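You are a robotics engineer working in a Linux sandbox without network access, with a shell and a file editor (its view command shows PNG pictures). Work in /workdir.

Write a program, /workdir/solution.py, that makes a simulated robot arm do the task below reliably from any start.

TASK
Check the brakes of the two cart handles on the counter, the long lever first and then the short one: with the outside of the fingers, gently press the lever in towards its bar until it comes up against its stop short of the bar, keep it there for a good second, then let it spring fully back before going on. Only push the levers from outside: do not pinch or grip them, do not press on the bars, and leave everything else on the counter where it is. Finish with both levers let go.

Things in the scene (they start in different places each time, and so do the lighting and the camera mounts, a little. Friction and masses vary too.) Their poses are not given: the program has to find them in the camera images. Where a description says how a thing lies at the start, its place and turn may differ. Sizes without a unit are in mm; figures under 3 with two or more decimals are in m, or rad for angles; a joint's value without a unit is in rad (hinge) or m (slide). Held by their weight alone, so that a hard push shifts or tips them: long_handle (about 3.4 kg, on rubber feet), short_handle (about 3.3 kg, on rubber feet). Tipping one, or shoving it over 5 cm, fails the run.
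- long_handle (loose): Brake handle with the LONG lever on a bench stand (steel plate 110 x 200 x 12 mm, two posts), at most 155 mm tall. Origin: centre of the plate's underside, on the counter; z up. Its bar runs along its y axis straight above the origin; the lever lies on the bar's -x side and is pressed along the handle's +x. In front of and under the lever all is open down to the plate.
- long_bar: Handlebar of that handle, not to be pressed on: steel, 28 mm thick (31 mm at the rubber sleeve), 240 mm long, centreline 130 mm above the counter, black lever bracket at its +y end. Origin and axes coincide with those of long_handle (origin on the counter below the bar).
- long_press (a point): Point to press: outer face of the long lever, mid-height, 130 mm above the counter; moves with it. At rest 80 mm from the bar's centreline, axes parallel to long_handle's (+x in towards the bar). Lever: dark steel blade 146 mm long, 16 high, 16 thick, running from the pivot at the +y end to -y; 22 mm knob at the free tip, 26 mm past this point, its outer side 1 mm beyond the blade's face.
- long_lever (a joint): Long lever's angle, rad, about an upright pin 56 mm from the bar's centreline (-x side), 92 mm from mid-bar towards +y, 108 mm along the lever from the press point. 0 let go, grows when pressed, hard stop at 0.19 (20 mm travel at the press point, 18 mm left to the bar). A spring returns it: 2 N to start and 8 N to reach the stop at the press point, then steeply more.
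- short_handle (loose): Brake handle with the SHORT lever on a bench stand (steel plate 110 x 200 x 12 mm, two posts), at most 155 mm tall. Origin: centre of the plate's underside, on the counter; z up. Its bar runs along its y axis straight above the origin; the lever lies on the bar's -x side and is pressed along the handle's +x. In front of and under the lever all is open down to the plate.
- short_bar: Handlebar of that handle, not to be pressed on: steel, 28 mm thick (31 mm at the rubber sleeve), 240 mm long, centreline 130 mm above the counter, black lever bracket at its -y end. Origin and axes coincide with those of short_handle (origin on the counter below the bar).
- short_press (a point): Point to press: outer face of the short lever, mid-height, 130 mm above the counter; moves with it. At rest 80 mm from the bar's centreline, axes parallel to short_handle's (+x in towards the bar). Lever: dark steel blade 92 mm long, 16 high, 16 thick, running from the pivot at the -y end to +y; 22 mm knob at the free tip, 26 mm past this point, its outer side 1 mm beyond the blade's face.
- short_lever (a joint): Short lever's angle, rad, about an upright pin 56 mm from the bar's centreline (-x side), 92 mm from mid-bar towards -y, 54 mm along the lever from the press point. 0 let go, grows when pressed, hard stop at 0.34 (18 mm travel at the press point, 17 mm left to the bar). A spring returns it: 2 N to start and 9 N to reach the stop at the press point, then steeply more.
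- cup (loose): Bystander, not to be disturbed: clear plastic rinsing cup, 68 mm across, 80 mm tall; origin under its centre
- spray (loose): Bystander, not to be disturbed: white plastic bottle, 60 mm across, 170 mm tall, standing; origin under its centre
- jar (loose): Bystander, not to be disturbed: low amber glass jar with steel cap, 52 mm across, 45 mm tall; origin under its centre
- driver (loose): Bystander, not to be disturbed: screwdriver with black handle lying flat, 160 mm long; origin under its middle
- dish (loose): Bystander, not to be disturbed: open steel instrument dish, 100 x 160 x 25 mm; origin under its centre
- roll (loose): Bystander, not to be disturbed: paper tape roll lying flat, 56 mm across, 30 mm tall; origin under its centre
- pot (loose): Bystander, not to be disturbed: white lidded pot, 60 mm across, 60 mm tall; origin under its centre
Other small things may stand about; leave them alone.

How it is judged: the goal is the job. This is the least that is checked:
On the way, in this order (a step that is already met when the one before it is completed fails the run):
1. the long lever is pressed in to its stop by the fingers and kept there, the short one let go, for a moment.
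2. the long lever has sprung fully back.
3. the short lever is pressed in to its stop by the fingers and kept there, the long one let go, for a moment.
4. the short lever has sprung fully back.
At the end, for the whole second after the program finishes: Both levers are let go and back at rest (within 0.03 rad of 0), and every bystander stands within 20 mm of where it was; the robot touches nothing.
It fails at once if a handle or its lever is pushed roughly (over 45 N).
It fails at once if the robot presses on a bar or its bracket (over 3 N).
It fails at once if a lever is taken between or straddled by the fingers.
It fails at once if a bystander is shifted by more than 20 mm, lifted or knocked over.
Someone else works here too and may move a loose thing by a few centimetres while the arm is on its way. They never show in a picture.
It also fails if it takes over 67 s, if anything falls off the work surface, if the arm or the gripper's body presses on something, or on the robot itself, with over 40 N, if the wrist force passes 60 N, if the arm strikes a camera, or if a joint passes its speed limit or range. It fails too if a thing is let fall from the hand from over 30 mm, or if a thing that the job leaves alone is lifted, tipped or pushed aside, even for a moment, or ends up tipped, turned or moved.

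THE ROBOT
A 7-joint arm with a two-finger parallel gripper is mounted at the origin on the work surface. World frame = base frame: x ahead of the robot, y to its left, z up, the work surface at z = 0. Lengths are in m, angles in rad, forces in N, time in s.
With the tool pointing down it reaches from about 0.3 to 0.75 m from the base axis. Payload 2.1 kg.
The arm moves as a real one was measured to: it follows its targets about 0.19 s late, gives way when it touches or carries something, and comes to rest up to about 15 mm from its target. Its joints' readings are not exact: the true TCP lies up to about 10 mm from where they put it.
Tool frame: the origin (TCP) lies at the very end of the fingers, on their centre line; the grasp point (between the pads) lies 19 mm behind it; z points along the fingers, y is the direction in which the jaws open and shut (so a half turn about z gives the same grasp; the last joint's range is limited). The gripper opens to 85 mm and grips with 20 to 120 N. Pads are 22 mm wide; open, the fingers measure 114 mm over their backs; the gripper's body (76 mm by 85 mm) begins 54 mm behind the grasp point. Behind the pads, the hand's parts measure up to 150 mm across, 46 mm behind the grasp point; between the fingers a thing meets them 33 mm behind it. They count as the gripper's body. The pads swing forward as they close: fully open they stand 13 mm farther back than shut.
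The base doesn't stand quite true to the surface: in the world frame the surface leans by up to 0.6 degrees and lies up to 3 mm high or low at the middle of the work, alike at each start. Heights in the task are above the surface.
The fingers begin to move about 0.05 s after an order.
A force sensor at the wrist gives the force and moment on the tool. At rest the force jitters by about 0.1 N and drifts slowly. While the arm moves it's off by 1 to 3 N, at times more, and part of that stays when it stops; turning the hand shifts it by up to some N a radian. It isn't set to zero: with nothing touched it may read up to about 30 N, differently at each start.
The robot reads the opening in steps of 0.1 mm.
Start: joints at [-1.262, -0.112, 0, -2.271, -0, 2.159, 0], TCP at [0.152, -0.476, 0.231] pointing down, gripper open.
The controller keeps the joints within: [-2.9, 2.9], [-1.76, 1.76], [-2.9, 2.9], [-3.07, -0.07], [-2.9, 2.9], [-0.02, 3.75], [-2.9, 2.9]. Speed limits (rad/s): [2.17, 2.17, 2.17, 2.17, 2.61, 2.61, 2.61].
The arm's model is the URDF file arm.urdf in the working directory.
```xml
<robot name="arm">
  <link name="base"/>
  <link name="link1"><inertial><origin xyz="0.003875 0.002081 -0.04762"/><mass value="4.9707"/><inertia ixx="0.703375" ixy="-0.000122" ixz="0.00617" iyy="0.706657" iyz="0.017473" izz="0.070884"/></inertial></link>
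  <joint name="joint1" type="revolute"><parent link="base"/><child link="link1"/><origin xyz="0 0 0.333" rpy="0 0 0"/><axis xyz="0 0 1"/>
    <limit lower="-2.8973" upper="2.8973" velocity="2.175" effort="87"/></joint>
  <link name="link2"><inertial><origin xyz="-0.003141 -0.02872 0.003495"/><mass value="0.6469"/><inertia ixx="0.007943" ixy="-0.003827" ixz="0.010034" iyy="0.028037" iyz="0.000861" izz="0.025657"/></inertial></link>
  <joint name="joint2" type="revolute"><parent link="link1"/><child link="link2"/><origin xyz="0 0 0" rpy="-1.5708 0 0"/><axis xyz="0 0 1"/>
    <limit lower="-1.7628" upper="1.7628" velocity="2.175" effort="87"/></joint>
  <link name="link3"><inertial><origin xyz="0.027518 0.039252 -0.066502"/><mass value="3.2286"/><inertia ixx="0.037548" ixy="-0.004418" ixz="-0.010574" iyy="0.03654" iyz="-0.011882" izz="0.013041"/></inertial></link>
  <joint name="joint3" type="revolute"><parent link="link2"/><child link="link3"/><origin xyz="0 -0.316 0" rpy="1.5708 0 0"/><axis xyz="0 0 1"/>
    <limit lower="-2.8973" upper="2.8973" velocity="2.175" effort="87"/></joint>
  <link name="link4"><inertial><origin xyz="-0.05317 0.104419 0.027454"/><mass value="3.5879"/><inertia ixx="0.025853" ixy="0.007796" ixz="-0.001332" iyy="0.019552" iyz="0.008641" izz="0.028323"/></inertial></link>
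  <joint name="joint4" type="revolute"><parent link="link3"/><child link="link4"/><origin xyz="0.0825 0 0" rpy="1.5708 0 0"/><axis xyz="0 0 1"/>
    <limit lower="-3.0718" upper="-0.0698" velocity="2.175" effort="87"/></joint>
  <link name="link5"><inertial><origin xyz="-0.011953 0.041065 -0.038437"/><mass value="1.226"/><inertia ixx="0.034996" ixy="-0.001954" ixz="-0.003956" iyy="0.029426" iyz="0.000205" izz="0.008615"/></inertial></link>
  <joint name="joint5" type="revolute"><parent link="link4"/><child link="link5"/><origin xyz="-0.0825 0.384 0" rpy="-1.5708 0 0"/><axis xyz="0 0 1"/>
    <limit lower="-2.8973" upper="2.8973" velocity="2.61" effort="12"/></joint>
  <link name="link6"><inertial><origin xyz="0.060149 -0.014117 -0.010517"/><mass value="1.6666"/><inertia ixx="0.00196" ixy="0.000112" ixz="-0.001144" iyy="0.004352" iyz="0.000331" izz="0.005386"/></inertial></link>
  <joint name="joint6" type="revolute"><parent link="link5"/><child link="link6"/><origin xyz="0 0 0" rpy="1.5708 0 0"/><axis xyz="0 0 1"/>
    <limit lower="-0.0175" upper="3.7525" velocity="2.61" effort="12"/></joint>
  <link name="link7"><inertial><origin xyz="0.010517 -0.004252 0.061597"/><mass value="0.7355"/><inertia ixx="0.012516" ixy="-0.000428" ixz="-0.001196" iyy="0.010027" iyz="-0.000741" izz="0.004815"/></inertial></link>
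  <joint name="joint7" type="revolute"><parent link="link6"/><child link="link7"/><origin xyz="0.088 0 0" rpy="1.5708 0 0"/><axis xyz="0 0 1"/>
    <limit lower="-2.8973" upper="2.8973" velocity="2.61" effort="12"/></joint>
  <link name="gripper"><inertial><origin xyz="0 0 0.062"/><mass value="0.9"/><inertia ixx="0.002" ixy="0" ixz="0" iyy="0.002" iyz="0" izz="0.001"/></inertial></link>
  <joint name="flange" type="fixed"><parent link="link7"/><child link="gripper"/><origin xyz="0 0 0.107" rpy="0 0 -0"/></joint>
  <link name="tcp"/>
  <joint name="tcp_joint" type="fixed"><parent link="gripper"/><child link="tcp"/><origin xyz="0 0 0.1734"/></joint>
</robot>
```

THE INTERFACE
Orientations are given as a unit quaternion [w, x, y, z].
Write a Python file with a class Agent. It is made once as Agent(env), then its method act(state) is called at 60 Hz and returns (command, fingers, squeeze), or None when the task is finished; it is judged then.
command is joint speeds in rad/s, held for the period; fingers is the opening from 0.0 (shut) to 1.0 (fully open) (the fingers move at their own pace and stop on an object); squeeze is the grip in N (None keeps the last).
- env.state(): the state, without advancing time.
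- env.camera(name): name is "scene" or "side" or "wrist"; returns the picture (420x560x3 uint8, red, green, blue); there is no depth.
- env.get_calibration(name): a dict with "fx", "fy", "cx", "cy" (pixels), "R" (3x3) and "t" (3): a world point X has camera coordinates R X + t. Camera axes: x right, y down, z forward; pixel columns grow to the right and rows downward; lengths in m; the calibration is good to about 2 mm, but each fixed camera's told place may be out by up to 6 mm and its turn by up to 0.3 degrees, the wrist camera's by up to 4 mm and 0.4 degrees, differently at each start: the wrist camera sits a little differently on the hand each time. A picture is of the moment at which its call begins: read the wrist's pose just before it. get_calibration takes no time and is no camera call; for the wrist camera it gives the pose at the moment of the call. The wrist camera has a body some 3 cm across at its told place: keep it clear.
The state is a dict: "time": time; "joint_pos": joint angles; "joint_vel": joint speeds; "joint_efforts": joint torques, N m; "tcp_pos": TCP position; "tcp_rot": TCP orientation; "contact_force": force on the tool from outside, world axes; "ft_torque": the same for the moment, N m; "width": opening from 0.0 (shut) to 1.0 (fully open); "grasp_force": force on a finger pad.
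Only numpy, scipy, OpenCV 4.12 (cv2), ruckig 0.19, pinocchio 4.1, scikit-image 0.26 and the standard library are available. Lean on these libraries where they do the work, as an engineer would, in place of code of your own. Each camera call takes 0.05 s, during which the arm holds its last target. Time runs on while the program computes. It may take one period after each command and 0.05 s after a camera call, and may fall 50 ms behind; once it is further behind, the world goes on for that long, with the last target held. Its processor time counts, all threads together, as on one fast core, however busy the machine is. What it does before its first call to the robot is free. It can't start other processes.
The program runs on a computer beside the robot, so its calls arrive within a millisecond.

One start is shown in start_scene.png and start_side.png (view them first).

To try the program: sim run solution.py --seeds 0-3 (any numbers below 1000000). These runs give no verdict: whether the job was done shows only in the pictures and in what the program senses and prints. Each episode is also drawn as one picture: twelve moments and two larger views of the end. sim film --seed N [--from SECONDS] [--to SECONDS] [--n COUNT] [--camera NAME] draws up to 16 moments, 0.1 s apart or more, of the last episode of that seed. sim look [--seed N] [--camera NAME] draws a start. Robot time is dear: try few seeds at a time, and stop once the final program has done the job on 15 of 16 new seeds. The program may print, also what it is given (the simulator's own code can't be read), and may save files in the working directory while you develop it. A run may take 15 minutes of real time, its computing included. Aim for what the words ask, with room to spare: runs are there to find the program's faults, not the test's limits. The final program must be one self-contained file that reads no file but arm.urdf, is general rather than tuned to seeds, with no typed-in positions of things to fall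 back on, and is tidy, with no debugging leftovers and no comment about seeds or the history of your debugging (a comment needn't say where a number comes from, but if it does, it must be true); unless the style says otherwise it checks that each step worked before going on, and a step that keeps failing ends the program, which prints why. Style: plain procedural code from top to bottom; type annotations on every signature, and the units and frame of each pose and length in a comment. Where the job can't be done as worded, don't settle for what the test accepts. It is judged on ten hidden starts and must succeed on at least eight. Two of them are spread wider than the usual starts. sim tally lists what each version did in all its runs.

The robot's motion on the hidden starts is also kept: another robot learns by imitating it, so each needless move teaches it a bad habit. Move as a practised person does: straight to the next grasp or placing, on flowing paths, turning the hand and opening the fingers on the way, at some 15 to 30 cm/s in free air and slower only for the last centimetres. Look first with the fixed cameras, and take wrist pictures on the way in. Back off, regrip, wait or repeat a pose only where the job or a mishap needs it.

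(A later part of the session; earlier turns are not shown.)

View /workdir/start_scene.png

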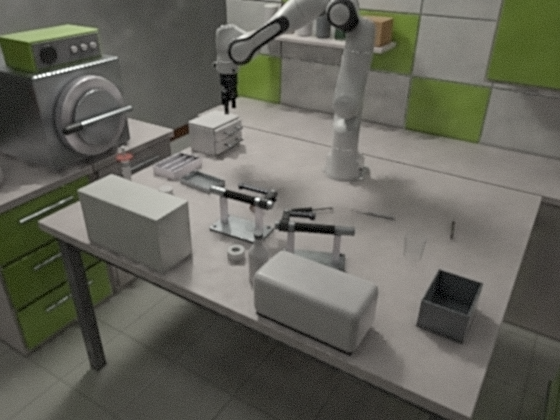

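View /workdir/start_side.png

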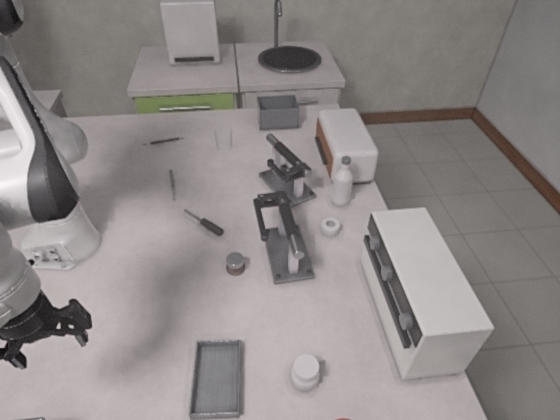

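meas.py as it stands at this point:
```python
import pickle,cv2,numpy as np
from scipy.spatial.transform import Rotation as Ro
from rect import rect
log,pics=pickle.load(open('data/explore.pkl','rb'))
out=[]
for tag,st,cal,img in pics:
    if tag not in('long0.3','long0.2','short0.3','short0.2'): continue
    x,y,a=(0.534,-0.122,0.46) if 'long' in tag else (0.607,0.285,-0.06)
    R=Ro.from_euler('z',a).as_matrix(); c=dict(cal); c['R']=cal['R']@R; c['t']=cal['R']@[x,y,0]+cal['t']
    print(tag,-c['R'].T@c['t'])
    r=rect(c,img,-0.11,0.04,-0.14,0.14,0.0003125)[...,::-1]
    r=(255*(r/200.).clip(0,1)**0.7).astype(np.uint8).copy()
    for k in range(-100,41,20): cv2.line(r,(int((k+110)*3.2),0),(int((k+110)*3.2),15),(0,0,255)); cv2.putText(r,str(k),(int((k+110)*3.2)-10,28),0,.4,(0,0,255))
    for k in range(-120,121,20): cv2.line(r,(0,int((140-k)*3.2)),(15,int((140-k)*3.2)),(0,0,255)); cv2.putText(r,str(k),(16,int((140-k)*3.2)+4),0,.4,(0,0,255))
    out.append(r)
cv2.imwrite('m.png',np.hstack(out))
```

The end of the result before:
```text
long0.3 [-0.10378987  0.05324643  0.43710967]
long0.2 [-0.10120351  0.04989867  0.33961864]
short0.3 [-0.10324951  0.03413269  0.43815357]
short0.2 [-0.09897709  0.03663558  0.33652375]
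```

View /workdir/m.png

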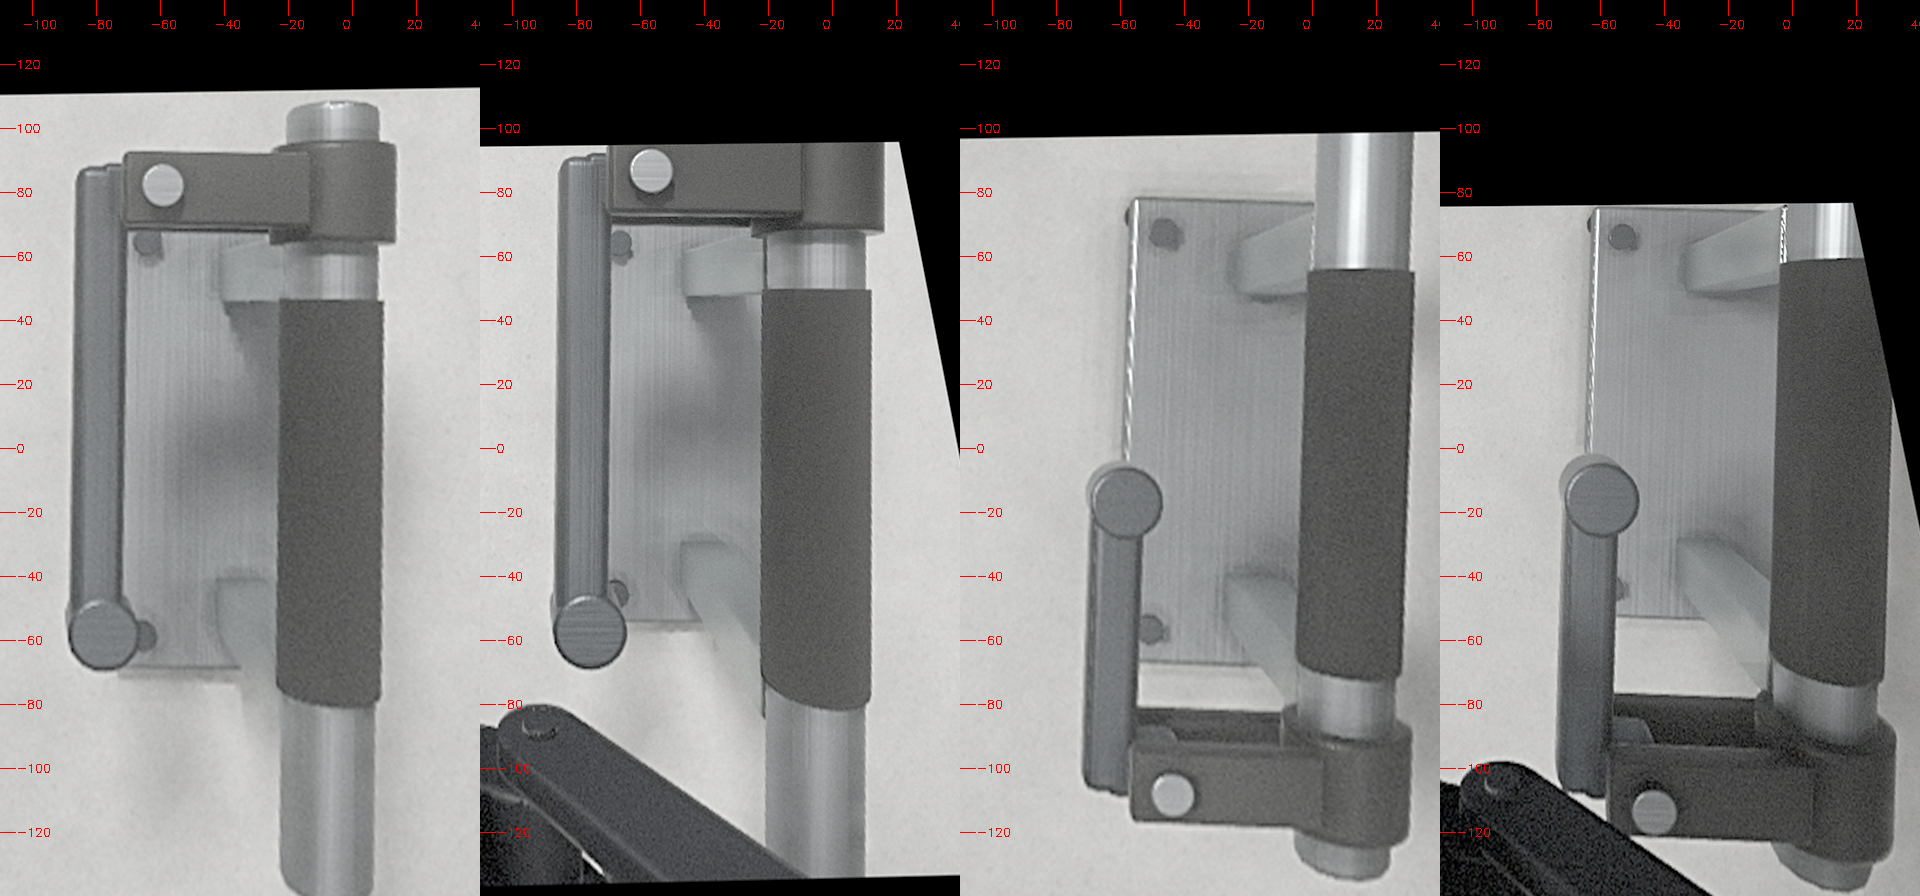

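```bash
cd /workdir; cat > part_head.py <<'E'
"""Brake check of two cart handles: press each lever to its stop, hold it, let it spring back.

The fixed cameras find both handles, and the wrist camera corrects each one on the way in. The
lever is pushed with the back of one finger of the shut hand until the stop is felt.

Units are m, rad, N and s. The world frame is the robot's base frame. A handle's frame has its
origin on the counter under the middle of the bar, y along the bar and x from lever to bar.
  handle pose: [x, y, z, yaw, lever angle]; origin and yaw in the world frame
  hand pose:   [x, y, z, yaw]; TCP and heading of the tool's x axis in the world frame, tool down
"""
from collections import deque
from collections.abc import Generator
from dataclasses import dataclass, field
from typing import Any

import cv2
import numpy as np
import pinocchio as pin
from ruckig import InputParameter, OutputParameter, Ruckig, Synchronization
from scipy.ndimage import map_coordinates

cv2.setNumThreads(1)

Command = tuple[np.ndarray, float, float]


class StepFailed(Exception):
    """A step cannot be done; the message says why."""


# ---------------------------------------------------------------- the handles

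@dataclass(frozen=True)
class Lever:
    name: str
    side: float    # +1 if the pivot is at the bar's +y end, -1 if at its -y end
    reach: float   # m along the lever from the pivot to the press point
    stop: float    # rad, lever angle at the stop


LEVERS = (Lever("long", 1.0, 0.108, 0.19), Lever("short", -1.0, 0.054, 0.34))

# Handle frame, m.
BAR_Z = 0.130      # bar's centreline and lever's mid-height
FACE_X = -0.080    # lever's outer face at rest
PIVOT_X = -0.056
PIVOT_Y = 0.092    # times Lever.side
KNOB_PAST = 0.026  # knob's centre beyond the press point


def turn(yaw: float) -> np.ndarray:
    """Rotation matrix for yaw (rad) about z."""
    c, s = np.cos(yaw), np.sin(yaw)
    return np.array([[c, -s, 0.0], [s, c, 0.0], [0.0, 0.0, 1.0]])


def box(xs: tuple[float, float], ys: tuple[float, float], half_height: float) -> np.ndarray:
    """Corners of a box at the bar's height (handle frame, m)."""
    return np.array([[x, y, BAR_Z + z] for x in xs for y in ys for z in (-half_height, half_height)])


def tube(radius: float, ys: tuple[float, float]) -> np.ndarray:
    """Rim points of a cylinder around the bar (handle frame, m)."""
    angles = np.linspace(0.0, 2 * np.pi, 24, endpoint=False)
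    return np.array([[radius * np.cos(a), y, BAR_Z + radius * np.sin(a)] for y in ys for a in angles])


def peg(radius: float, x: float, y: float, half_height: float) -> np.ndarray:
    """Rim points of an upright cylinder at the bar's height (handle frame, m)."""
    angles = np.linspace(0.0, 2 * np.pi, 16, endpoint=False)
    return np.array([[x + radius * np.cos(a), y + radius * np.sin(a), BAR_Z + z]
                     for z in (-half_height, half_height) for a in angles])


def dark_parts(lever: Lever) -> list[tuple[np.ndarray, bool]]:
    """A handle's dark convex parts: corners (handle frame, m), and whether they turn with the lever."""
    knob_y = PIVOT_Y - lever.reach - KNOB_PAST
    sleeve = tube(0.0155, (-0.061, 0.061))
    collar = tube(0.019, (0.077, 0.107))
    bracket = box((-0.067, -0.012), (0.081, 0.103), 0.015)
    blade = box((FACE_X, FACE_X + 0.016), (knob_y, 0.098), 0.006)
    knob = peg(0.011, FACE_X + 0.010, knob_y, 0.010)
    mirror = np.array([1.0, lever.side, 1.0])
    return [(sleeve * mirror, False), (collar * mirror, False), (bracket * mirror, False),
            (blade * mirror, True), (knob * mirror, True)]


PARTS = {lever: dark_parts(lever) for lever in LEVERS}


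def place(points: np.ndarray, turning: np.ndarray | bool, lever: Lever, pose: np.ndarray) -> np.ndarray:
    """Handle-frame points (m) in the world frame, those marked as turning swung with the lever."""
    pivot = np.array([PIVOT_X, lever.side * PIVOT_Y, 0.0])
    swung = (points - pivot) @ turn(lever.side * pose[4]).T + pivot
    return np.where(np.reshape(turning, (-1, 1)), swung, points) @ turn(pose[3]).T + pose[:3]


# ---------------------------------------------------------------- vision

@dataclass
class View:
    projection: np.ndarray  # 3x4, world frame (m) to pixels
    shade: np.ndarray       # log brightness
    usable: np.ndarray      # 1 where the picture shows the scene, else 0


# Wrist picture, px: the region that the shut fingers may cover.
FINGERS_OUTLINE = np.array([[0, 380], [85, 320], [160, 312], [178, 262], [268, 262], [284, 318],
                            [320, 322], [470, 419], [0, 419]], np.int32)
# World frame, m: the part of the counter that the arm can work on, as centre and half sizes.
WORK_CENTRE = np.array([0.55, 0.0])
WORK_SPAN = np.array([0.27, 0.50])
MIN_MATCH = 0.25   # least outline match (0..1) that counts as a handle
MIN_SUPPORT = 0.6  # least share of the visible outline that must lie on edges in a wrist picture


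def make_view(calibration: dict[str, Any], picture: np.ndarray, wrist: bool) -> View:
    c = calibration
    lens = np.array([[c["fx"], 0.0, c["cx"]], [0.0, c["fy"], c["cy"]], [0.0, 0.0, 1.0]])
    grey = cv2.cvtColor(picture, cv2.COLOR_RGB2GRAY).astype(np.float32)
    usable = np.ones(grey.shape, np.uint8)
    if wrist:
        cv2.fillPoly(usable, [FINGERS_OUTLINE], 0)
    shade = np.log(cv2.GaussianBlur(grey, (0, 0), 1.0) + 15.0)
    return View(lens @ np.column_stack([c["R"], c["t"]]), shade, usable)


def project(projection: np.ndarray, points: np.ndarray) -> np.ndarray:
    """Pixels of world points (m)."""
    rays = points @ projection[:, :3].T + projection[:, 3]
    return rays[:, :2] / rays[:, 2:]


def outline(projection: np.ndarray, lever: Lever, pose: np.ndarray,
            spacing: float) -> tuple[np.ndarray, np.ndarray, np.ndarray]:
    """Silhouette of the dark parts, sampled every `spacing` px.

    Returns points (handle frame, m), whether each turns with the lever, and outward pixel normals.
    """
    hulls, samples = [], []
    for corners, turning in PARTS[lever]:
        pixels = project(projection, place(corners, turning, lever, pose))
        order = cv2.convexHull(pixels.astype(np.float32), returnPoints=False)[:, 0]
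        order = np.append(order, order[0])
        sides = np.diff(pixels[order], axis=0)
        lengths = np.linalg.norm(sides, axis=1) + 1e-9
        normals = np.column_stack([sides[:, 1], -sides[:, 0]]) / lengths[:, None]
        ends = np.append(0.0, np.cumsum(lengths))
        along = np.arange(spacing / 2, ends[-1], spacing)
        points = np.column_stack([np.interp(along, ends, axis) for axis in corners[order].T])
        hulls.append((normals, np.sum(normals * pixels[order[:-1]], axis=1)))
        samples.append((points, np.full(len(points), turning), normals[np.searchsorted(ends, along) - 1]))
    points, turning, normals = (np.concatenate(column) for column in zip(*samples))
    just_outside = project(projection, place(points, turning, lever, pose)) + 1.5 * normals
    covered = np.any([np.all(just_outside @ n.T < offset, axis=1) for n, offset in hulls], axis=0)
    return points[~covered], turning[~covered], normals[~covered]


def match_outline(view: View, lever: Lever, centre: np.ndarray, span: np.ndarray, yaws: np.ndarray,
                  cell: float) -> np.ndarray:
    """How well the handle's outline fits the picture's edges, for each yaw and place [yaw, y, x].

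    The places are a grid of `cell` (m) over centre +- span (world frame, m). The picture is first
    mapped onto the level plane through the bar, where a shift of the handle is a shift of its image.
    """
    rim = int(0.16 / cell)
    half = np.round(span / cell).astype(int) + rim
    x0, y0 = centre - half * cell
    to_picture = view.projection @ np.array([[cell, 0, x0], [0, cell, y0], [0, 0, BAR_Z], [0, 0, 1]])
    size = (int(2 * half[0] + 1), int(2 * half[1] + 1))
    flags = cv2.INTER_LINEAR | cv2.WARP_INVERSE_MAP
    plane = cv2.warpPerspective(view.shade, to_picture, size, flags=flags, borderMode=cv2.BORDER_REPLICATE)
    usable = cv2.erode(cv2.warpPerspective(view.usable, to_picture, size, flags=flags), None)
    plane = cv2.GaussianBlur(plane, (0, 0), 0.8)
    slope = np.dstack([cv2.Sobel(plane, cv2.CV_32F, *axis, scale=1 / 8) for axis in ((1, 0), (0, 1))])
    slope *= (usable / (np.linalg.norm(slope, axis=2) + 0.05))[..., None]
    projection = np.linalg.solve(to_picture, view.projection)
    scores = []
    for yaw in yaws:
        pose = np.array([*centre, 0.0, yaw, 0.0])
        points, turning, normals = outline(projection, lever, pose, 1.0)
        cells = np.round(project(projection, place(points, turning, lever, pose))).astype(int) - half + rim
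        cells = np.clip(cells, 0, 2 * rim)
        template = np.zeros((2 * rim + 1, 2 * rim + 1, 2), np.float32)
        np.add.at(template, (cells[:, 1], cells[:, 0]), normals / len(normals))
        scores.append(cv2.matchTemplate(slope, template, cv2.TM_CCORR))
    return np.array(scores)


def best_match(scores: np.ndarray, centre: np.ndarray, yaws: np.ndarray, cell: float) -> np.ndarray:
    """The handle pose with the highest score in a grid from match_outline."""
    k, row, column = np.unravel_index(np.argmax(scores), scores.shape)
    x, y = centre + cell * np.array([column - scores.shape[2] // 2, row - scores.shape[1] // 2])
    return np.array([x, y, 0.0, yaws[k], 0.0])


def find_handle(views: list[View], lever: Lever) -> tuple[np.ndarray, float]:
    """Handle pose anywhere on the counter, from the fixed cameras, and its match (0..1)."""
    yaws, cell = np.radians(np.arange(-77.0, 78.0, 7.0)), 0.006
    scores = np.mean([match_outline(view, lever, WORK_CENTRE, WORK_SPAN, yaws, cell) for view in views], axis=0)
    return best_match(scores, WORK_CENTRE, yaws, cell), float(scores.max())


def fit_handle(view: View, lever: Lever, guess: np.ndarray, searches: tuple[int, ...]) -> tuple[np.ndarray, float, int]:
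    """Fit a handle pose, lever angle included, to the edges in a picture.

    Each round seeks edges within the next of `searches` (px) of the outline. Returns the pose, the
    share of the visible outline that lies on an edge, and the number of visible outline points.
    """
    leeway = np.array([0.02, 0.02, 0.004, 0.1, 0.1])  # how far the guess may be out, m and rad
    pose, support, visible = guess.copy(), 0.0, 0
    for search in searches:
        points, turning, normals = outline(view.projection, lever, pose, 5.0)
        pixels = project(view.projection, place(points, turning, lever, pose))
        offsets = np.arange(-search - 1, search + 2)
        probes = (pixels[:, None] + offsets[:, None] * normals[:, None])[..., ::-1].transpose(2, 0, 1)
        seen = map_coordinates(view.usable, probes, order=0).all(axis=1)
        visible = int(seen.sum())
        if visible < 30:
            return guess, 0.0, visible
        points, turning, normals, pixels = points[seen], turning[seen], normals[seen], pixels[seen]
        profile = map_coordinates(view.shade, probes[:, seen], order=1)
        rise = (profile[:, 2:] - profile[:, :-2]) / 2
        peak = np.argmax(rise * (1.0 - 0.5 * (offsets[1:-1] / search) ** 2), axis=1)
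        miss, strength = offsets[1:-1][peak], rise[np.arange(visible), peak]
        moved = [project(view.projection, place(points, turning, lever, pose + step)) for step in 1e-4 * np.eye(5)]
        jacobian = np.column_stack([np.sum((m - pixels) * normals, axis=1) / 1e-4 for m in moved])
        step, left = np.zeros(5), np.zeros(visible)
        for _ in range(5):
            weight = np.clip(strength / 0.06, 0.0, 1.0) / (1.0 + (left / (1.0 + search / 8)) ** 2) / 10.0
            step = np.linalg.solve(jacobian.T @ (weight[:, None] * jacobian) + np.diag(leeway ** -2),
                                   jacobian.T @ (weight * miss) + (guess - pose) / leeway ** 2)
            left = miss - jacobian @ step
        pose += step
        support = float(np.mean((np.abs(left) < 2.5) & (strength > 0.015)))
    return pose, support, visible
E
cat > tv.py <<'E'
import pickle,time,glob
from part_head import *
def draw(v,img,lever,pose,col=(0,0,255),sp=3):
    p,t,n=outline(v.projection,lever,pose,sp)
    for q in project(v.projection,place(p,t,lever,pose)):
        x,y=np.round(q).astype(int)
        if 0<=x<560 and 0<=y<420: img[y,x]=col
if __name__=='__main__':
  T=[]
  for s in range(24):
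    d=pickle.load(open(f'data/s{s}.pkl','rb')); t0=time.time()
    V=[make_view(*d[c],False) for c in ('side','scene')]
    R=[find_handle(V,l) for l in LEVERS]
    print(s,[(p[[0,1,3]].round(3).tolist(),round(m,2)) for p,m in R],round(time.time()-t0,2))
    img=d['side'][1][...,::-1].copy()
    for l,(p,m),c in zip(LEVERS,R,((0,0,255),(0,255,0))): draw(V[0],img,l,p,c,1)
    T.append(img[100:370,130:420])
  cv2.imwrite('m.png',np.vstack([np.hstack(T[i:i+6]) for i in range(0,24,6)]))
E
python tv.py
```

View /workdir/m.png

```text
0 [([0.574, 0.156, -0.489], 0.75), ([0.562, -0.15, 0.244], 0.68)] 2.44
1 [([0.538, -0.126, 0.367], 0.51), ([0.616, 0.282, -0.122], 0.66)] 2.43
2 [([0.634, 0.156, -0.367], 0.68), ([0.55, -0.282, -0.489], 0.71)] 2.37
3 [([0.544, -0.21, 0.122], 0.63), ([0.622, 0.132, -0.367], 0.71)] 2.46
4 [([0.61, 0.12, -0.367], 0.68), ([0.616, -0.138, -0.367], 0.64)] 2.34
5 [([0.568, -0.276, -0.244], 0.72), ([0.586, 0.282, -0.489], 0.74)] 2.4
6 [([0.49, 0.234, -0.122], 0.71), ([0.586, -0.126, -0.122], 0.69)] 2.33
7 [([0.592, -0.174, -0.244], 0.7), ([0.646, 0.282, 0.244], 0.67)] 2.34
8 [([0.652, 0.174, 0.244], 0.6), ([0.55, -0.24, -0.122], 0.64)] 2.45
9 [([0.544, -0.15, 0.244], 0.61), ([0.688, 0.084, 0.489], 0.6)] 2.32
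10 [([0.64, 0.174, -0.367], 0.72), ([0.652, 0.216, -0.367], 0.55)] 2.56
11 [([0.562, 0.24, -0.489], 0.62), ([0.526, -0.222, -0.367], 0.71)] 2.39
12 [([0.658, -0.12, -0.367], 0.62), ([0.61, 0.282, -0.367], 0.59)] 2.68
13 [([0.622, -0.162, -0.244], 0.69), ([0.544, 0.246, -0.489], 0.75)] 2.52
14 [([0.508, -0.258, 0.367], 0.52), ([0.67, 0.24, 0.244], 0.57)] 2.5
15 [([0.646, 0.156, -0.489], 0.74), ([0.646, -0.162, -0.244], 0.62)] 2.35
16 [([0.508, -0.114, -0.122], 0.59), ([0.514, 0.318, 0.367], 0.58)] 2.41
17 [([0.52, 0.132, -0.122], 0.75), ([0.544, -0.18, 0.122], 0.71)] 2.4
18 [([0.586, -0.3, -0.367], 0.62), ([0.652, 0.264, 0.0], 0.61)] 2.35
19 [([0.592, -0.3, -0.367], 0.66), ([0.496, 0.126, 0.122], 0.67)] 2.41
20 [([0.508, -0.24, 0.0], 0.67), ([0.634, 0.102, 0.489], 0.58)] 2.34
21 [([0.514, 0.24, -0.367], 0.73), ([0.574, -0.072, -0.367], 0.69)] 2.34
22 [([0.682, -0.06, 0.122], 0.67), ([0.52, 0.228, 0.367], 0.67)] 2.39
23 [([0.61, 0.168, -0.367], 0.71), ([0.61, -0.102, -0.244], 0.65)] 2.31
```

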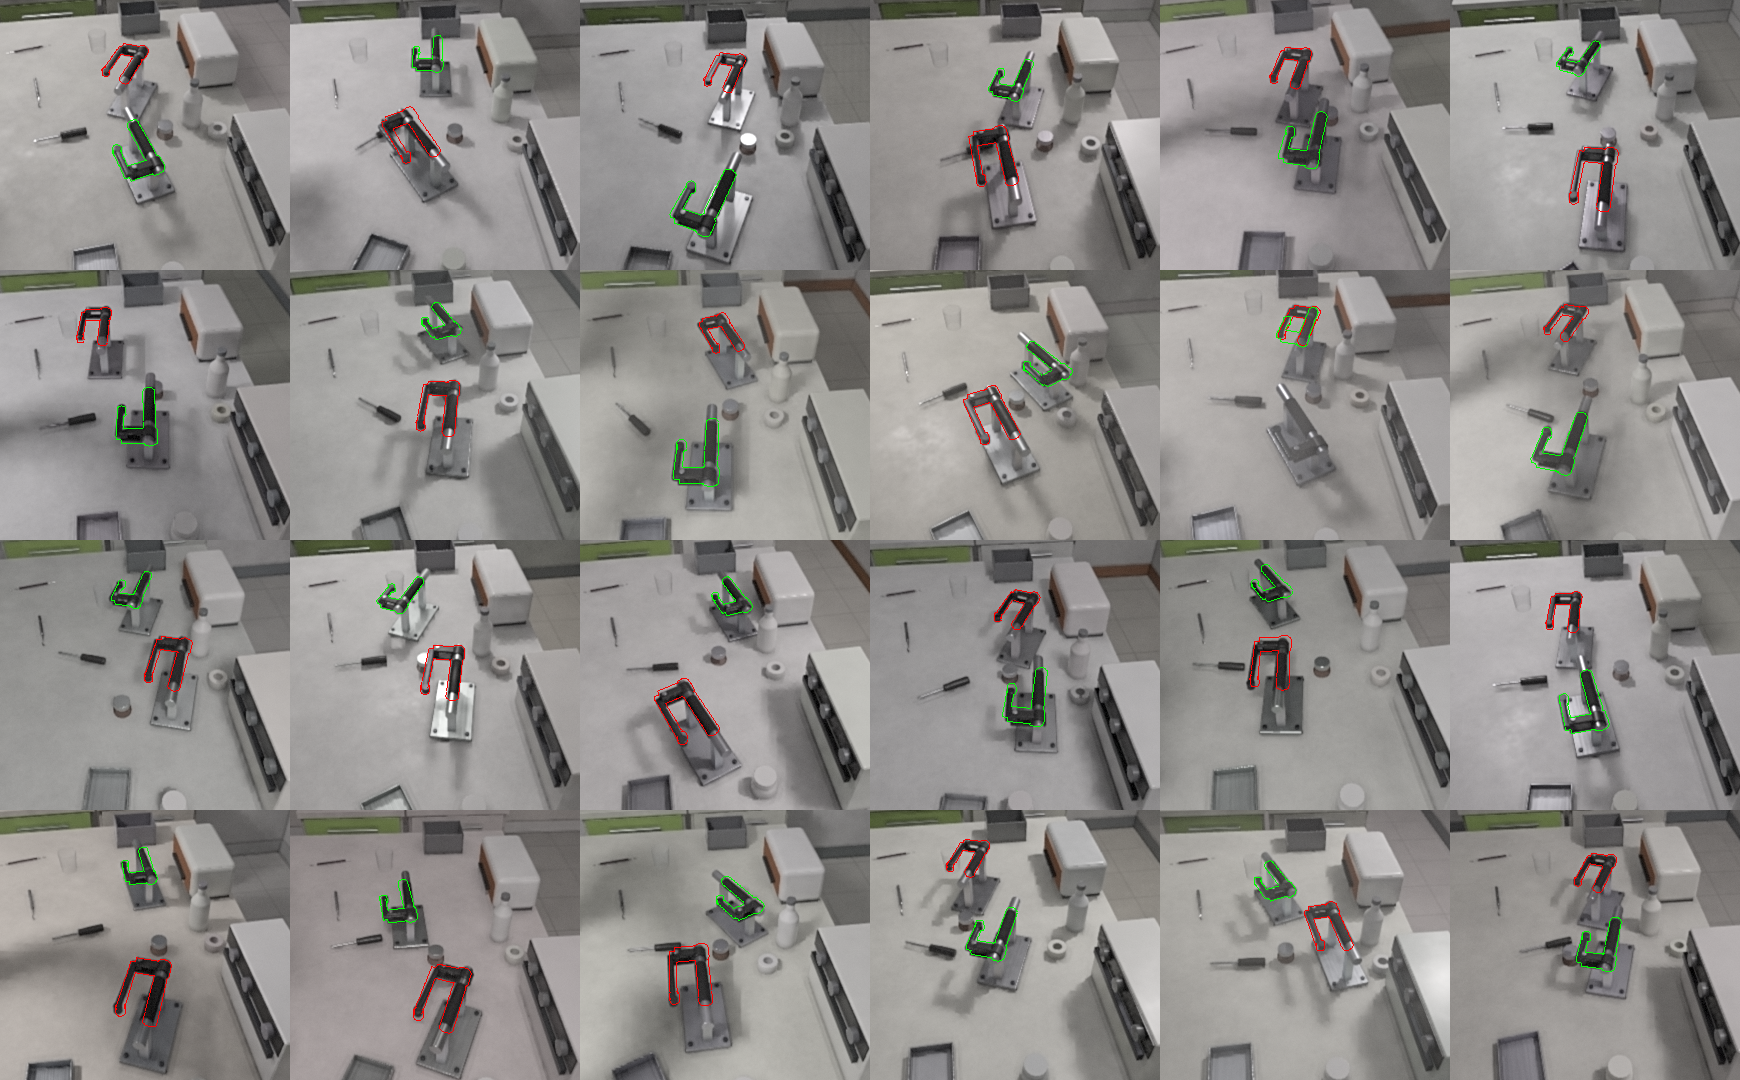

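```bash
cd /workdir; python - <<'E'
s=open('part_head.py').read()
a=s.index('def match_outline'); b=s.index('def fit_handle')
s=s[:a]+'''def match_outline(view: View, lever: Lever, centre: np.ndarray, span: np.ndarray, yaws: np.ndarray,
                  cell: float) -> np.ndarray:
    """How well (up to 1) the handle's outline fits the picture's edges, indexed [yaw, y, x].

    The places are a grid of `cell` (m) over centre +- span (world frame, m). The picture is first
    mapped onto the level plane through the bar, where a shift of the handle is a shift of its image.
    """
    rim = int(0.16 / cell)
    half = np.round(span / cell).astype(int)
    x0, y0 = centre - (half + rim) * cell
    to_picture = view.projection @ np.array([[cell, 0, x0], [0, cell, y0], [0, 0, BAR_Z], [0, 0, 1]])
    size = tuple(cv2.getOptimalDFTSize(int(2 * (h + rim) + 1)) for h in half)
    flags = cv2.INTER_LINEAR | cv2.WARP_INVERSE_MAP
    plane = cv2.warpPerspective(view.shade, to_picture, size, flags=flags, borderMode=cv2.BORDER_REPLICATE)
    usable = cv2.erode(cv2.warpPerspective(view.usable, to_picture, size, flags=flags), None)
    plane = cv2.GaussianBlur(plane, (0, 0), 0.8)
    slope = np.dstack([cv2.Sobel(plane, cv2.CV_32F, *axis, scale=1 / 8) for axis in ((1, 0), (0, 1))])
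    slope *= (usable / (np.linalg.norm(slope, axis=2) + 0.05))[..., None]
    spectrum = cv2.dft(slope)
    projection = np.linalg.solve(to_picture, view.projection)
    scores = []
    for yaw in yaws:
        _, _, pixels, normals = outline(projection, lever, np.array([*centre, 0.0, yaw, 0.0]), 1.0)
        cells = np.clip(np.round(pixels).astype(int) - half, 0, 2 * rim)
        template = np.zeros_like(slope)
        np.add.at(template, (cells[:, 1], cells[:, 0]), normals / len(normals))
        score = cv2.idft(cv2.mulSpectrums(spectrum, cv2.dft(template), 0, conjB=True), flags=cv2.DFT_SCALE)
        scores.append(score[:2 * half[1] + 1, :2 * half[0] + 1, 0])
    return np.array(scores)


def best_matches(scores: np.ndarray, centre: np.ndarray, yaws: np.ndarray, cell: float,
                 count: int) -> list[tuple[float, np.ndarray]]:
    """The highest peaks in a grid from match_outline, best first, as (match, handle pose)."""
    best = scores.max(axis=0)
    rows, columns = np.nonzero(best == cv2.dilate(best, np.ones((7, 7), np.uint8)))
    peaks = []
    for i in np.argsort(-best[rows, columns])[:count]:
        row, column = rows[i], columns[i]
        x, y = centre + cell * np.array([column - best.shape[1] // 2, row - best.shape[0] // 2])
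        peaks.append((float(best[row, column]), np.array([x, y, 0.0, yaws[scores[:, row, column].argmax()], 0.0])))
    return peaks


def find_handles(views: list[View]) -> list[tuple[float, np.ndarray]]:
    """(match, handle pose) for each of LEVERS: the best pair that does not stand in one place."""
    yaws, cell = np.radians(np.arange(-70.0, 71.0, 7.0)), 0.006
    peaks = []
    for lever in LEVERS:
        scores = np.mean([match_outline(view, lever, WORK_CENTRE, WORK_SPAN, yaws, cell) for view in views], axis=0)
        peaks.append(best_matches(scores, WORK_CENTRE, yaws, cell, 20))
    pairs = [[a, b] for a in peaks[0] for b in peaks[1] if np.linalg.norm(a[1][:2] - b[1][:2]) > 0.13]
    return max(pairs, key=lambda pair: pair[0][0] + pair[1][0])


'''+s[b:]
s=s.replace('''            spacing: float) -> tuple[np.ndarray, np.ndarray, np.ndarray]:''','''            spacing: float) -> tuple[np.ndarray, np.ndarray, np.ndarray, np.ndarray]:''')
s=s.replace("Returns points (handle frame, m), whether each turns with the lever, and outward pixel normals.","Returns points (handle frame, m), whether each turns with the lever, pixels and outward normals.")
s=s.replace('''    just_outside = project(projection, place(points, turning, lever, pose)) + 1.5 * normals
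    covered = np.any([np.all(just_outside @ n.T < offset, axis=1) for n, offset in hulls], axis=0)
    return points[~covered], turning[~covered], normals[~covered]''','''    pixels = project(projection, place(points, turning, lever, pose))
    free = ~np.any([np.all((pixels + 1.5 * normals) @ n.T < offset, axis=1) for n, offset in hulls], axis=0)
    return points[free], turning[free], pixels[free], normals[free]''')
s=s.replace('''        points, turning, normals = outline(view.projection, lever, pose, 5.0)
        pixels = project(view.projection, place(points, turning, lever, pose))
''','''        points, turning, pixels, normals = outline(view.projection, lever, pose, 5.0)
''')
open('part_head.py','w').write(s)
E
cat > tv.py <<'E'
import pickle,time,glob
from part_head import *
def draw(v,img,lever,pose,col=(0,0,255),sp=3):
    p,t,px,n=outline(v.projection,lever,pose,sp)
    for q in px:
        x,y=np.round(q).astype(int)
        if 0<=x<560 and 0<=y<420: img[y,x]=col
if __name__=='__main__':
  for s in range(24):
    d=pickle.load(open(f'data/s{s}.pkl','rb')); t0=time.process_time()
    V=[make_view(*d[c],False) for c in ('side','scene')]
    R=find_handles(V); dt=time.process_time()-t0
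    yaws, cell = np.radians(np.arange(-70.0, 71.0, 7.0)), 0.006
    o=[]
    for i,l in enumerate(LEVERS):
        P=best_matches(np.mean([match_outline(v,l,WORK_CENTRE,WORK_SPAN,yaws,cell) for v in V],0),WORK_CENTRE,yaws,cell,60)
        D=lambda p,k:np.linalg.norm(p[:2]-R[k][1][:2])
        o.append([round(max([m for m,p in P if f(p)],default=0),2) for f in (lambda p:D(p,1-i)<.13,lambda p:D(p,i)<.13 and D(p,i)>0.001,lambda p:min(D(p,0),D(p,1))>.13)])
    print(s,[(p[[0,1,3]].round(3).tolist(),round(m,2)) for m,p in R],round(dt,2),'swap/near/else',o)
E
python tv.py
cat > tw.py <<'E'
from tv import *
log,pics=pickle.load(open('data/explore.pkl','rb'))
np.set_printoptions(precision=4,suppress=True)
G={'long':np.array([0.538,-0.126,0,0.44,0]),'shor':np.array([0.616,0.282,0,-0.1,0])}; T=[]
for tag,st,cal,img in pics:
    l=LEVERS[tag[0]=='s']; g=G[tag[:4]].copy(); t0=time.process_time()
    v=make_view(cal,img,True)
    m=0
    if '0.' in tag:
        yaws=g[3]+np.radians([-12,-6,0,6,12]); m,g=best_matches(match_outline(v,l,g[:2],np.array([.06,.06]),yaws,0.004),g[:2],yaws,0.004,1)[0]
    if 'back' in tag: g[4]=0
    t1=time.process_time()
    p,s,n=fit_handle(v,l,g,(20,10,5,4)); G[tag[:4]]=p
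    print(tag,round(m,2),g,p,round(s,2),n,round(t1-t0,3),round(time.process_time()-t1,3))
    if 'push' not in tag and 'back' not in tag: im=img[...,::-1].copy(); draw(v,im,l,p,sp=2); T.append(im[:,130:])
cv2.imwrite('m.png',np.vstack([np.hstack(T[:4]),np.hstack(T[4:8])]))
E
python tw.py
```

View /workdir/m.png

```text
0 [([0.574, 0.156, -0.489], 0.75), ([0.562, -0.15, 0.244], 0.68)] 0.4 swap/near/else [[0.42, 0.35, 0.27], [0.58, 0.33, 0.32]]
1 [([0.538, -0.126, 0.367], 0.51), ([0.616, 0.282, -0.122], 0.66)] 0.37 swap/near/else [[0.42, 0.21, 0.28], [0.41, 0.34, 0.33]]
2 [([0.634, 0.156, -0.367], 0.68), ([0.55, -0.282, -0.489], 0.71)] 0.4 swap/near/else [[0.54, 0.28, 0.28], [0.53, 0.33, 0.32]]
3 [([0.544, -0.21, 0.122], 0.63), ([0.622, 0.132, -0.367], 0.71)] 0.39 swap/near/else [[0.48, 0.35, 0.28], [0.49, 0.41, 0.31]]
4 [([0.61, 0.12, -0.367], 0.68), ([0.616, -0.138, -0.367], 0.64)] 0.39 swap/near/else [[0.42, 0.32, 0.3], [0.57, 0.36, 0.3]]
5 [([0.568, -0.276, -0.244], 0.72), ([0.586, 0.282, -0.489], 0.74)] 0.36 swap/near/else [[0.53, 0.32, 0.29], [0.56, 0.38, 0.34]]
6 [([0.49, 0.234, -0.122], 0.71), ([0.586, -0.126, -0.122], 0.69)] 0.37 swap/near/else [[0.43, 0.31, 0.29], [0.58, 0.37, 0.29]]
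7 [([0.592, -0.174, -0.244], 0.7), ([0.646, 0.282, 0.244], 0.67)] 0.35 swap/near/else [[0.42, 0.29, 0.28], [0.53, 0.29, 0.26]]
8 [([0.652, 0.174, 0.244], 0.6), ([0.55, -0.24, -0.122], 0.64)] 0.33 swap/near/else [[0.41, 0.3, 0.24], [0.44, 0.32, 0.21]]
9 [([0.544, -0.15, 0.244], 0.61), ([0.688, 0.084, 0.489], 0.6)] 0.34 swap/near/else [[0.38, 0.29, 0.27], [0.46, 0.32, 0.28]]
10 [([0.64, 0.174, -0.367], 0.72), ([0.58, -0.186, 0.367], 0.49)] 0.39 swap/near/else [[0.29, 0.3, 0.25], [0.55, 0.28, 0.28]]
11 [([0.562, 0.24, -0.489], 0.62), ([0.526, -0.222, -0.367], 0.71)] 0.38 swap/near/else [[0.47, 0.28, 0.27], [0.53, 0.38, 0.3]]
12 [([0.658, -0.12, -0.367], 0.62), ([0.61, 0.282, -0.367], 0.59)] 0.36 swap/near/else [[0.36, 0.23, 0.27], [0.46, 0.32, 0.3]]
13 [([0.622, -0.162, -0.244], 0.69), ([0.544, 0.246, -0.489], 0.75)] 0.34 swap/near/else [[0.49, 0.37, 0.27], [0.5, 0.33, 0.25]]
14 [([0.508, -0.258, 0.367], 0.52), ([0.67, 0.24, 0.244], 0.57)] 0.38 swap/near/else [[0.41, 0.25, 0.26], [0.35, 0.38, 0.3]]
15 [([0.646, 0.156, -0.489], 0.74), ([0.646, -0.162, -0.244], 0.62)] 0.34 swap/near/else [[0.43, 0.34, 0.29], [0.57, 0.33, 0.38]]
16 [([0.508, -0.114, -0.122], 0.59), ([0.514, 0.318, 0.367], 0.58)] 0.41 swap/near/else [[0.4, 0.27, 0.3], [0.46, 0.36, 0.26]]
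17 [([0.52, 0.132, -0.122], 0.75), ([0.544, -0.18, 0.122], 0.71)] 0.46 swap/near/else [[0.44, 0.29, 0.27], [0.57, 0.38, 0.29]]
18 [([0.586, -0.3, -0.367], 0.62), ([0.652, 0.264, 0.0], 0.61)] 0.44 swap/near/else [[0.41, 0.31, 0.33], [0.56, 0.27, 0.27]]
19 [([0.592, -0.3, -0.367], 0.66), ([0.496, 0.126, 0.122], 0.67)] 0.36 swap/near/else [[0.44, 0.29, 0.27], [0.53, 0.31, 0.26]]
20 [([0.508, -0.24, 0.0], 0.67), ([0.634, 0.102, 0.489], 0.58)] 0.35 swap/near/else [[0.37, 0.34, 0.24], [0.53, 0.32, 0.3]]
21 [([0.514, 0.24, -0.367], 0.73), ([0.574, -0.072, -0.367], 0.69)] 0.41 swap/near/else [[0.44, 0.27, 0.24], [0.54, 0.37, 0.29]]
22 [([0.682, -0.06, 0.122], 0.67), ([0.52, 0.228, 0.367], 0.67)] 0.39 swap/near/else [[0.42, 0.36, 0.27], [0.53, 0.29, 0.25]]
23 [([0.61, 0.168, -0.367], 0.71), ([0.61, -0.102, -0.244], 0.65)] 0.34 swap/near/else [[0.44, 0.31, 0.3], [0.53, 0.38, 0.31]]
long0.3 0.75 [ 0.534 -0.138  0.     0.44   0.   ] [ 0.5331 -0.1373  0.0005  0.4486 -0.0042] 0.97 233 0.031 0.022
long0.2 0.64 [ 0.5331 -0.1333  0.      0.4486  0.    ] [ 0.5337 -0.1343  0.0001  0.4559 -0.0068] 0.98 297 0.027 0.025
long0.118 0.26 [ 0.5337 -0.1303  0.      0.4559  0.    ] [ 0.5337 -0.1297 -0.0009  0.4668 -0.0173] 0.99 232 0.023 0.028
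longpush 0 [ 0.5337 -0.1297 -0.0009  0.4668 -0.0173] [ 0.534  -0.1296 -0.0015  0.4671 -0.0191] 0.95 230 0.004 0.031
longpush 0 [ 0.534  -0.1296 -0.0015  0.4671 -0.0191] [ 0.5332 -0.1312  0.001   0.4583 -0.0092] 0.91 237 0.004 0.03
longpush 0 [ 0.5332 -0.1312  0.001   0.4583 -0.0092] [ 0.5332 -0.1321  0.0023  0.4499  0.0171] 0.99 261 0.002 0.031
longpush 0 [ 0.5332 -0.1321  0.0023  0.4499  0.0171] [ 0.5336 -0.1319  0.0015  0.4526  0.0924] 0.99 296 0.005 0.031
longpush 0 [ 0.5336 -0.1319  0.0015  0.4526  0.0924] [ 0.534  -0.1313  0.0007  0.4573  0.1546] 0.93 307 0.003 0.032
longhold 0 [ 0.534  -0.1313  0.0007  0.4573  0.1546] [ 0.5344 -0.1314  0.0002  0.4595  0.1768] 0.99 312 0.003 0.031
longback 0 [ 0.5344 -0.1314  0.0002  0.4595  0.    ] [ 0.5339 -0.1307 -0.001   0.4639 -0.0168] 0.98 242 0.002 0.03
short0.3 0.75 [ 0.62   0.274  0.    -0.1    0.   ] [ 0.6181  0.2778  0.0037 -0.095  -0.0107] 0.97 194 0.023 0.026
short0.2 0.64 [ 0.6181  0.2778  0.     -0.095   0.    ] [ 0.6163  0.2807  0.0042 -0.0921 -0.0116] 0.94 230 0.024 0.024
short0.118 0.2 [ 0.6163  0.2807  0.     -0.0921  0.    ] [ 0.6204  0.2773  0.     -0.1508 -0.0664] 0.92 110 0.028 0.027
shortpush 0 [ 0.6204  0.2773  0.     -0.1508 -0.0664] [ 0.6195  0.2777 -0.0001 -0.1439 -0.0559] 0.92 119 0.005 0.027
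shortpush 0 [ 0.6195  0.2777 -0.0001 -0.1439 -0.0559] [ 0.6156  0.282   0.0025 -0.089  -0.023 ] 0.91 141 0.003 0.029
shortpush 0 [ 0.6156  0.282   0.0025 -0.089  -0.023 ] [ 0.6145  0.2825  0.004  -0.0875 -0.0144] 0.95 130 0.004 0.031
shortpush 0 [ 0.6145  0.2825  0.004  -0.0875 -0.0144] [ 0.6143  0.2825  0.0048 -0.0865  0.0141] 0.98 144 0.002 0.027
shortpush 0 [ 0.6143  0.2825  0.0048 -0.0865  0.0141] [ 0.6144  0.2818  0.0048 -0.0865  0.1326] 0.96 170 0.002 0.025
shortpush 0 [ 0.6144  0.2818  0.0048 -0.0865  0.1326] [ 0.6146  0.2816  0.0046 -0.0866  0.1728] 0.83 191 0.003 0.028
shorthold 0 [ 0.6146  0.2816  0.0046 -0.0866  0.1728] [ 0.6151  0.2814  0.0042 -0.0872  0.0809] 0.89 195 0.003 0.031
shortback 0 [ 0.6151  0.2814  0.0042 -0.0872  0.    ] [ 0.618   0.2796  0.0014 -0.121  -0.0425] 0.88 100 0.003 0.03
```

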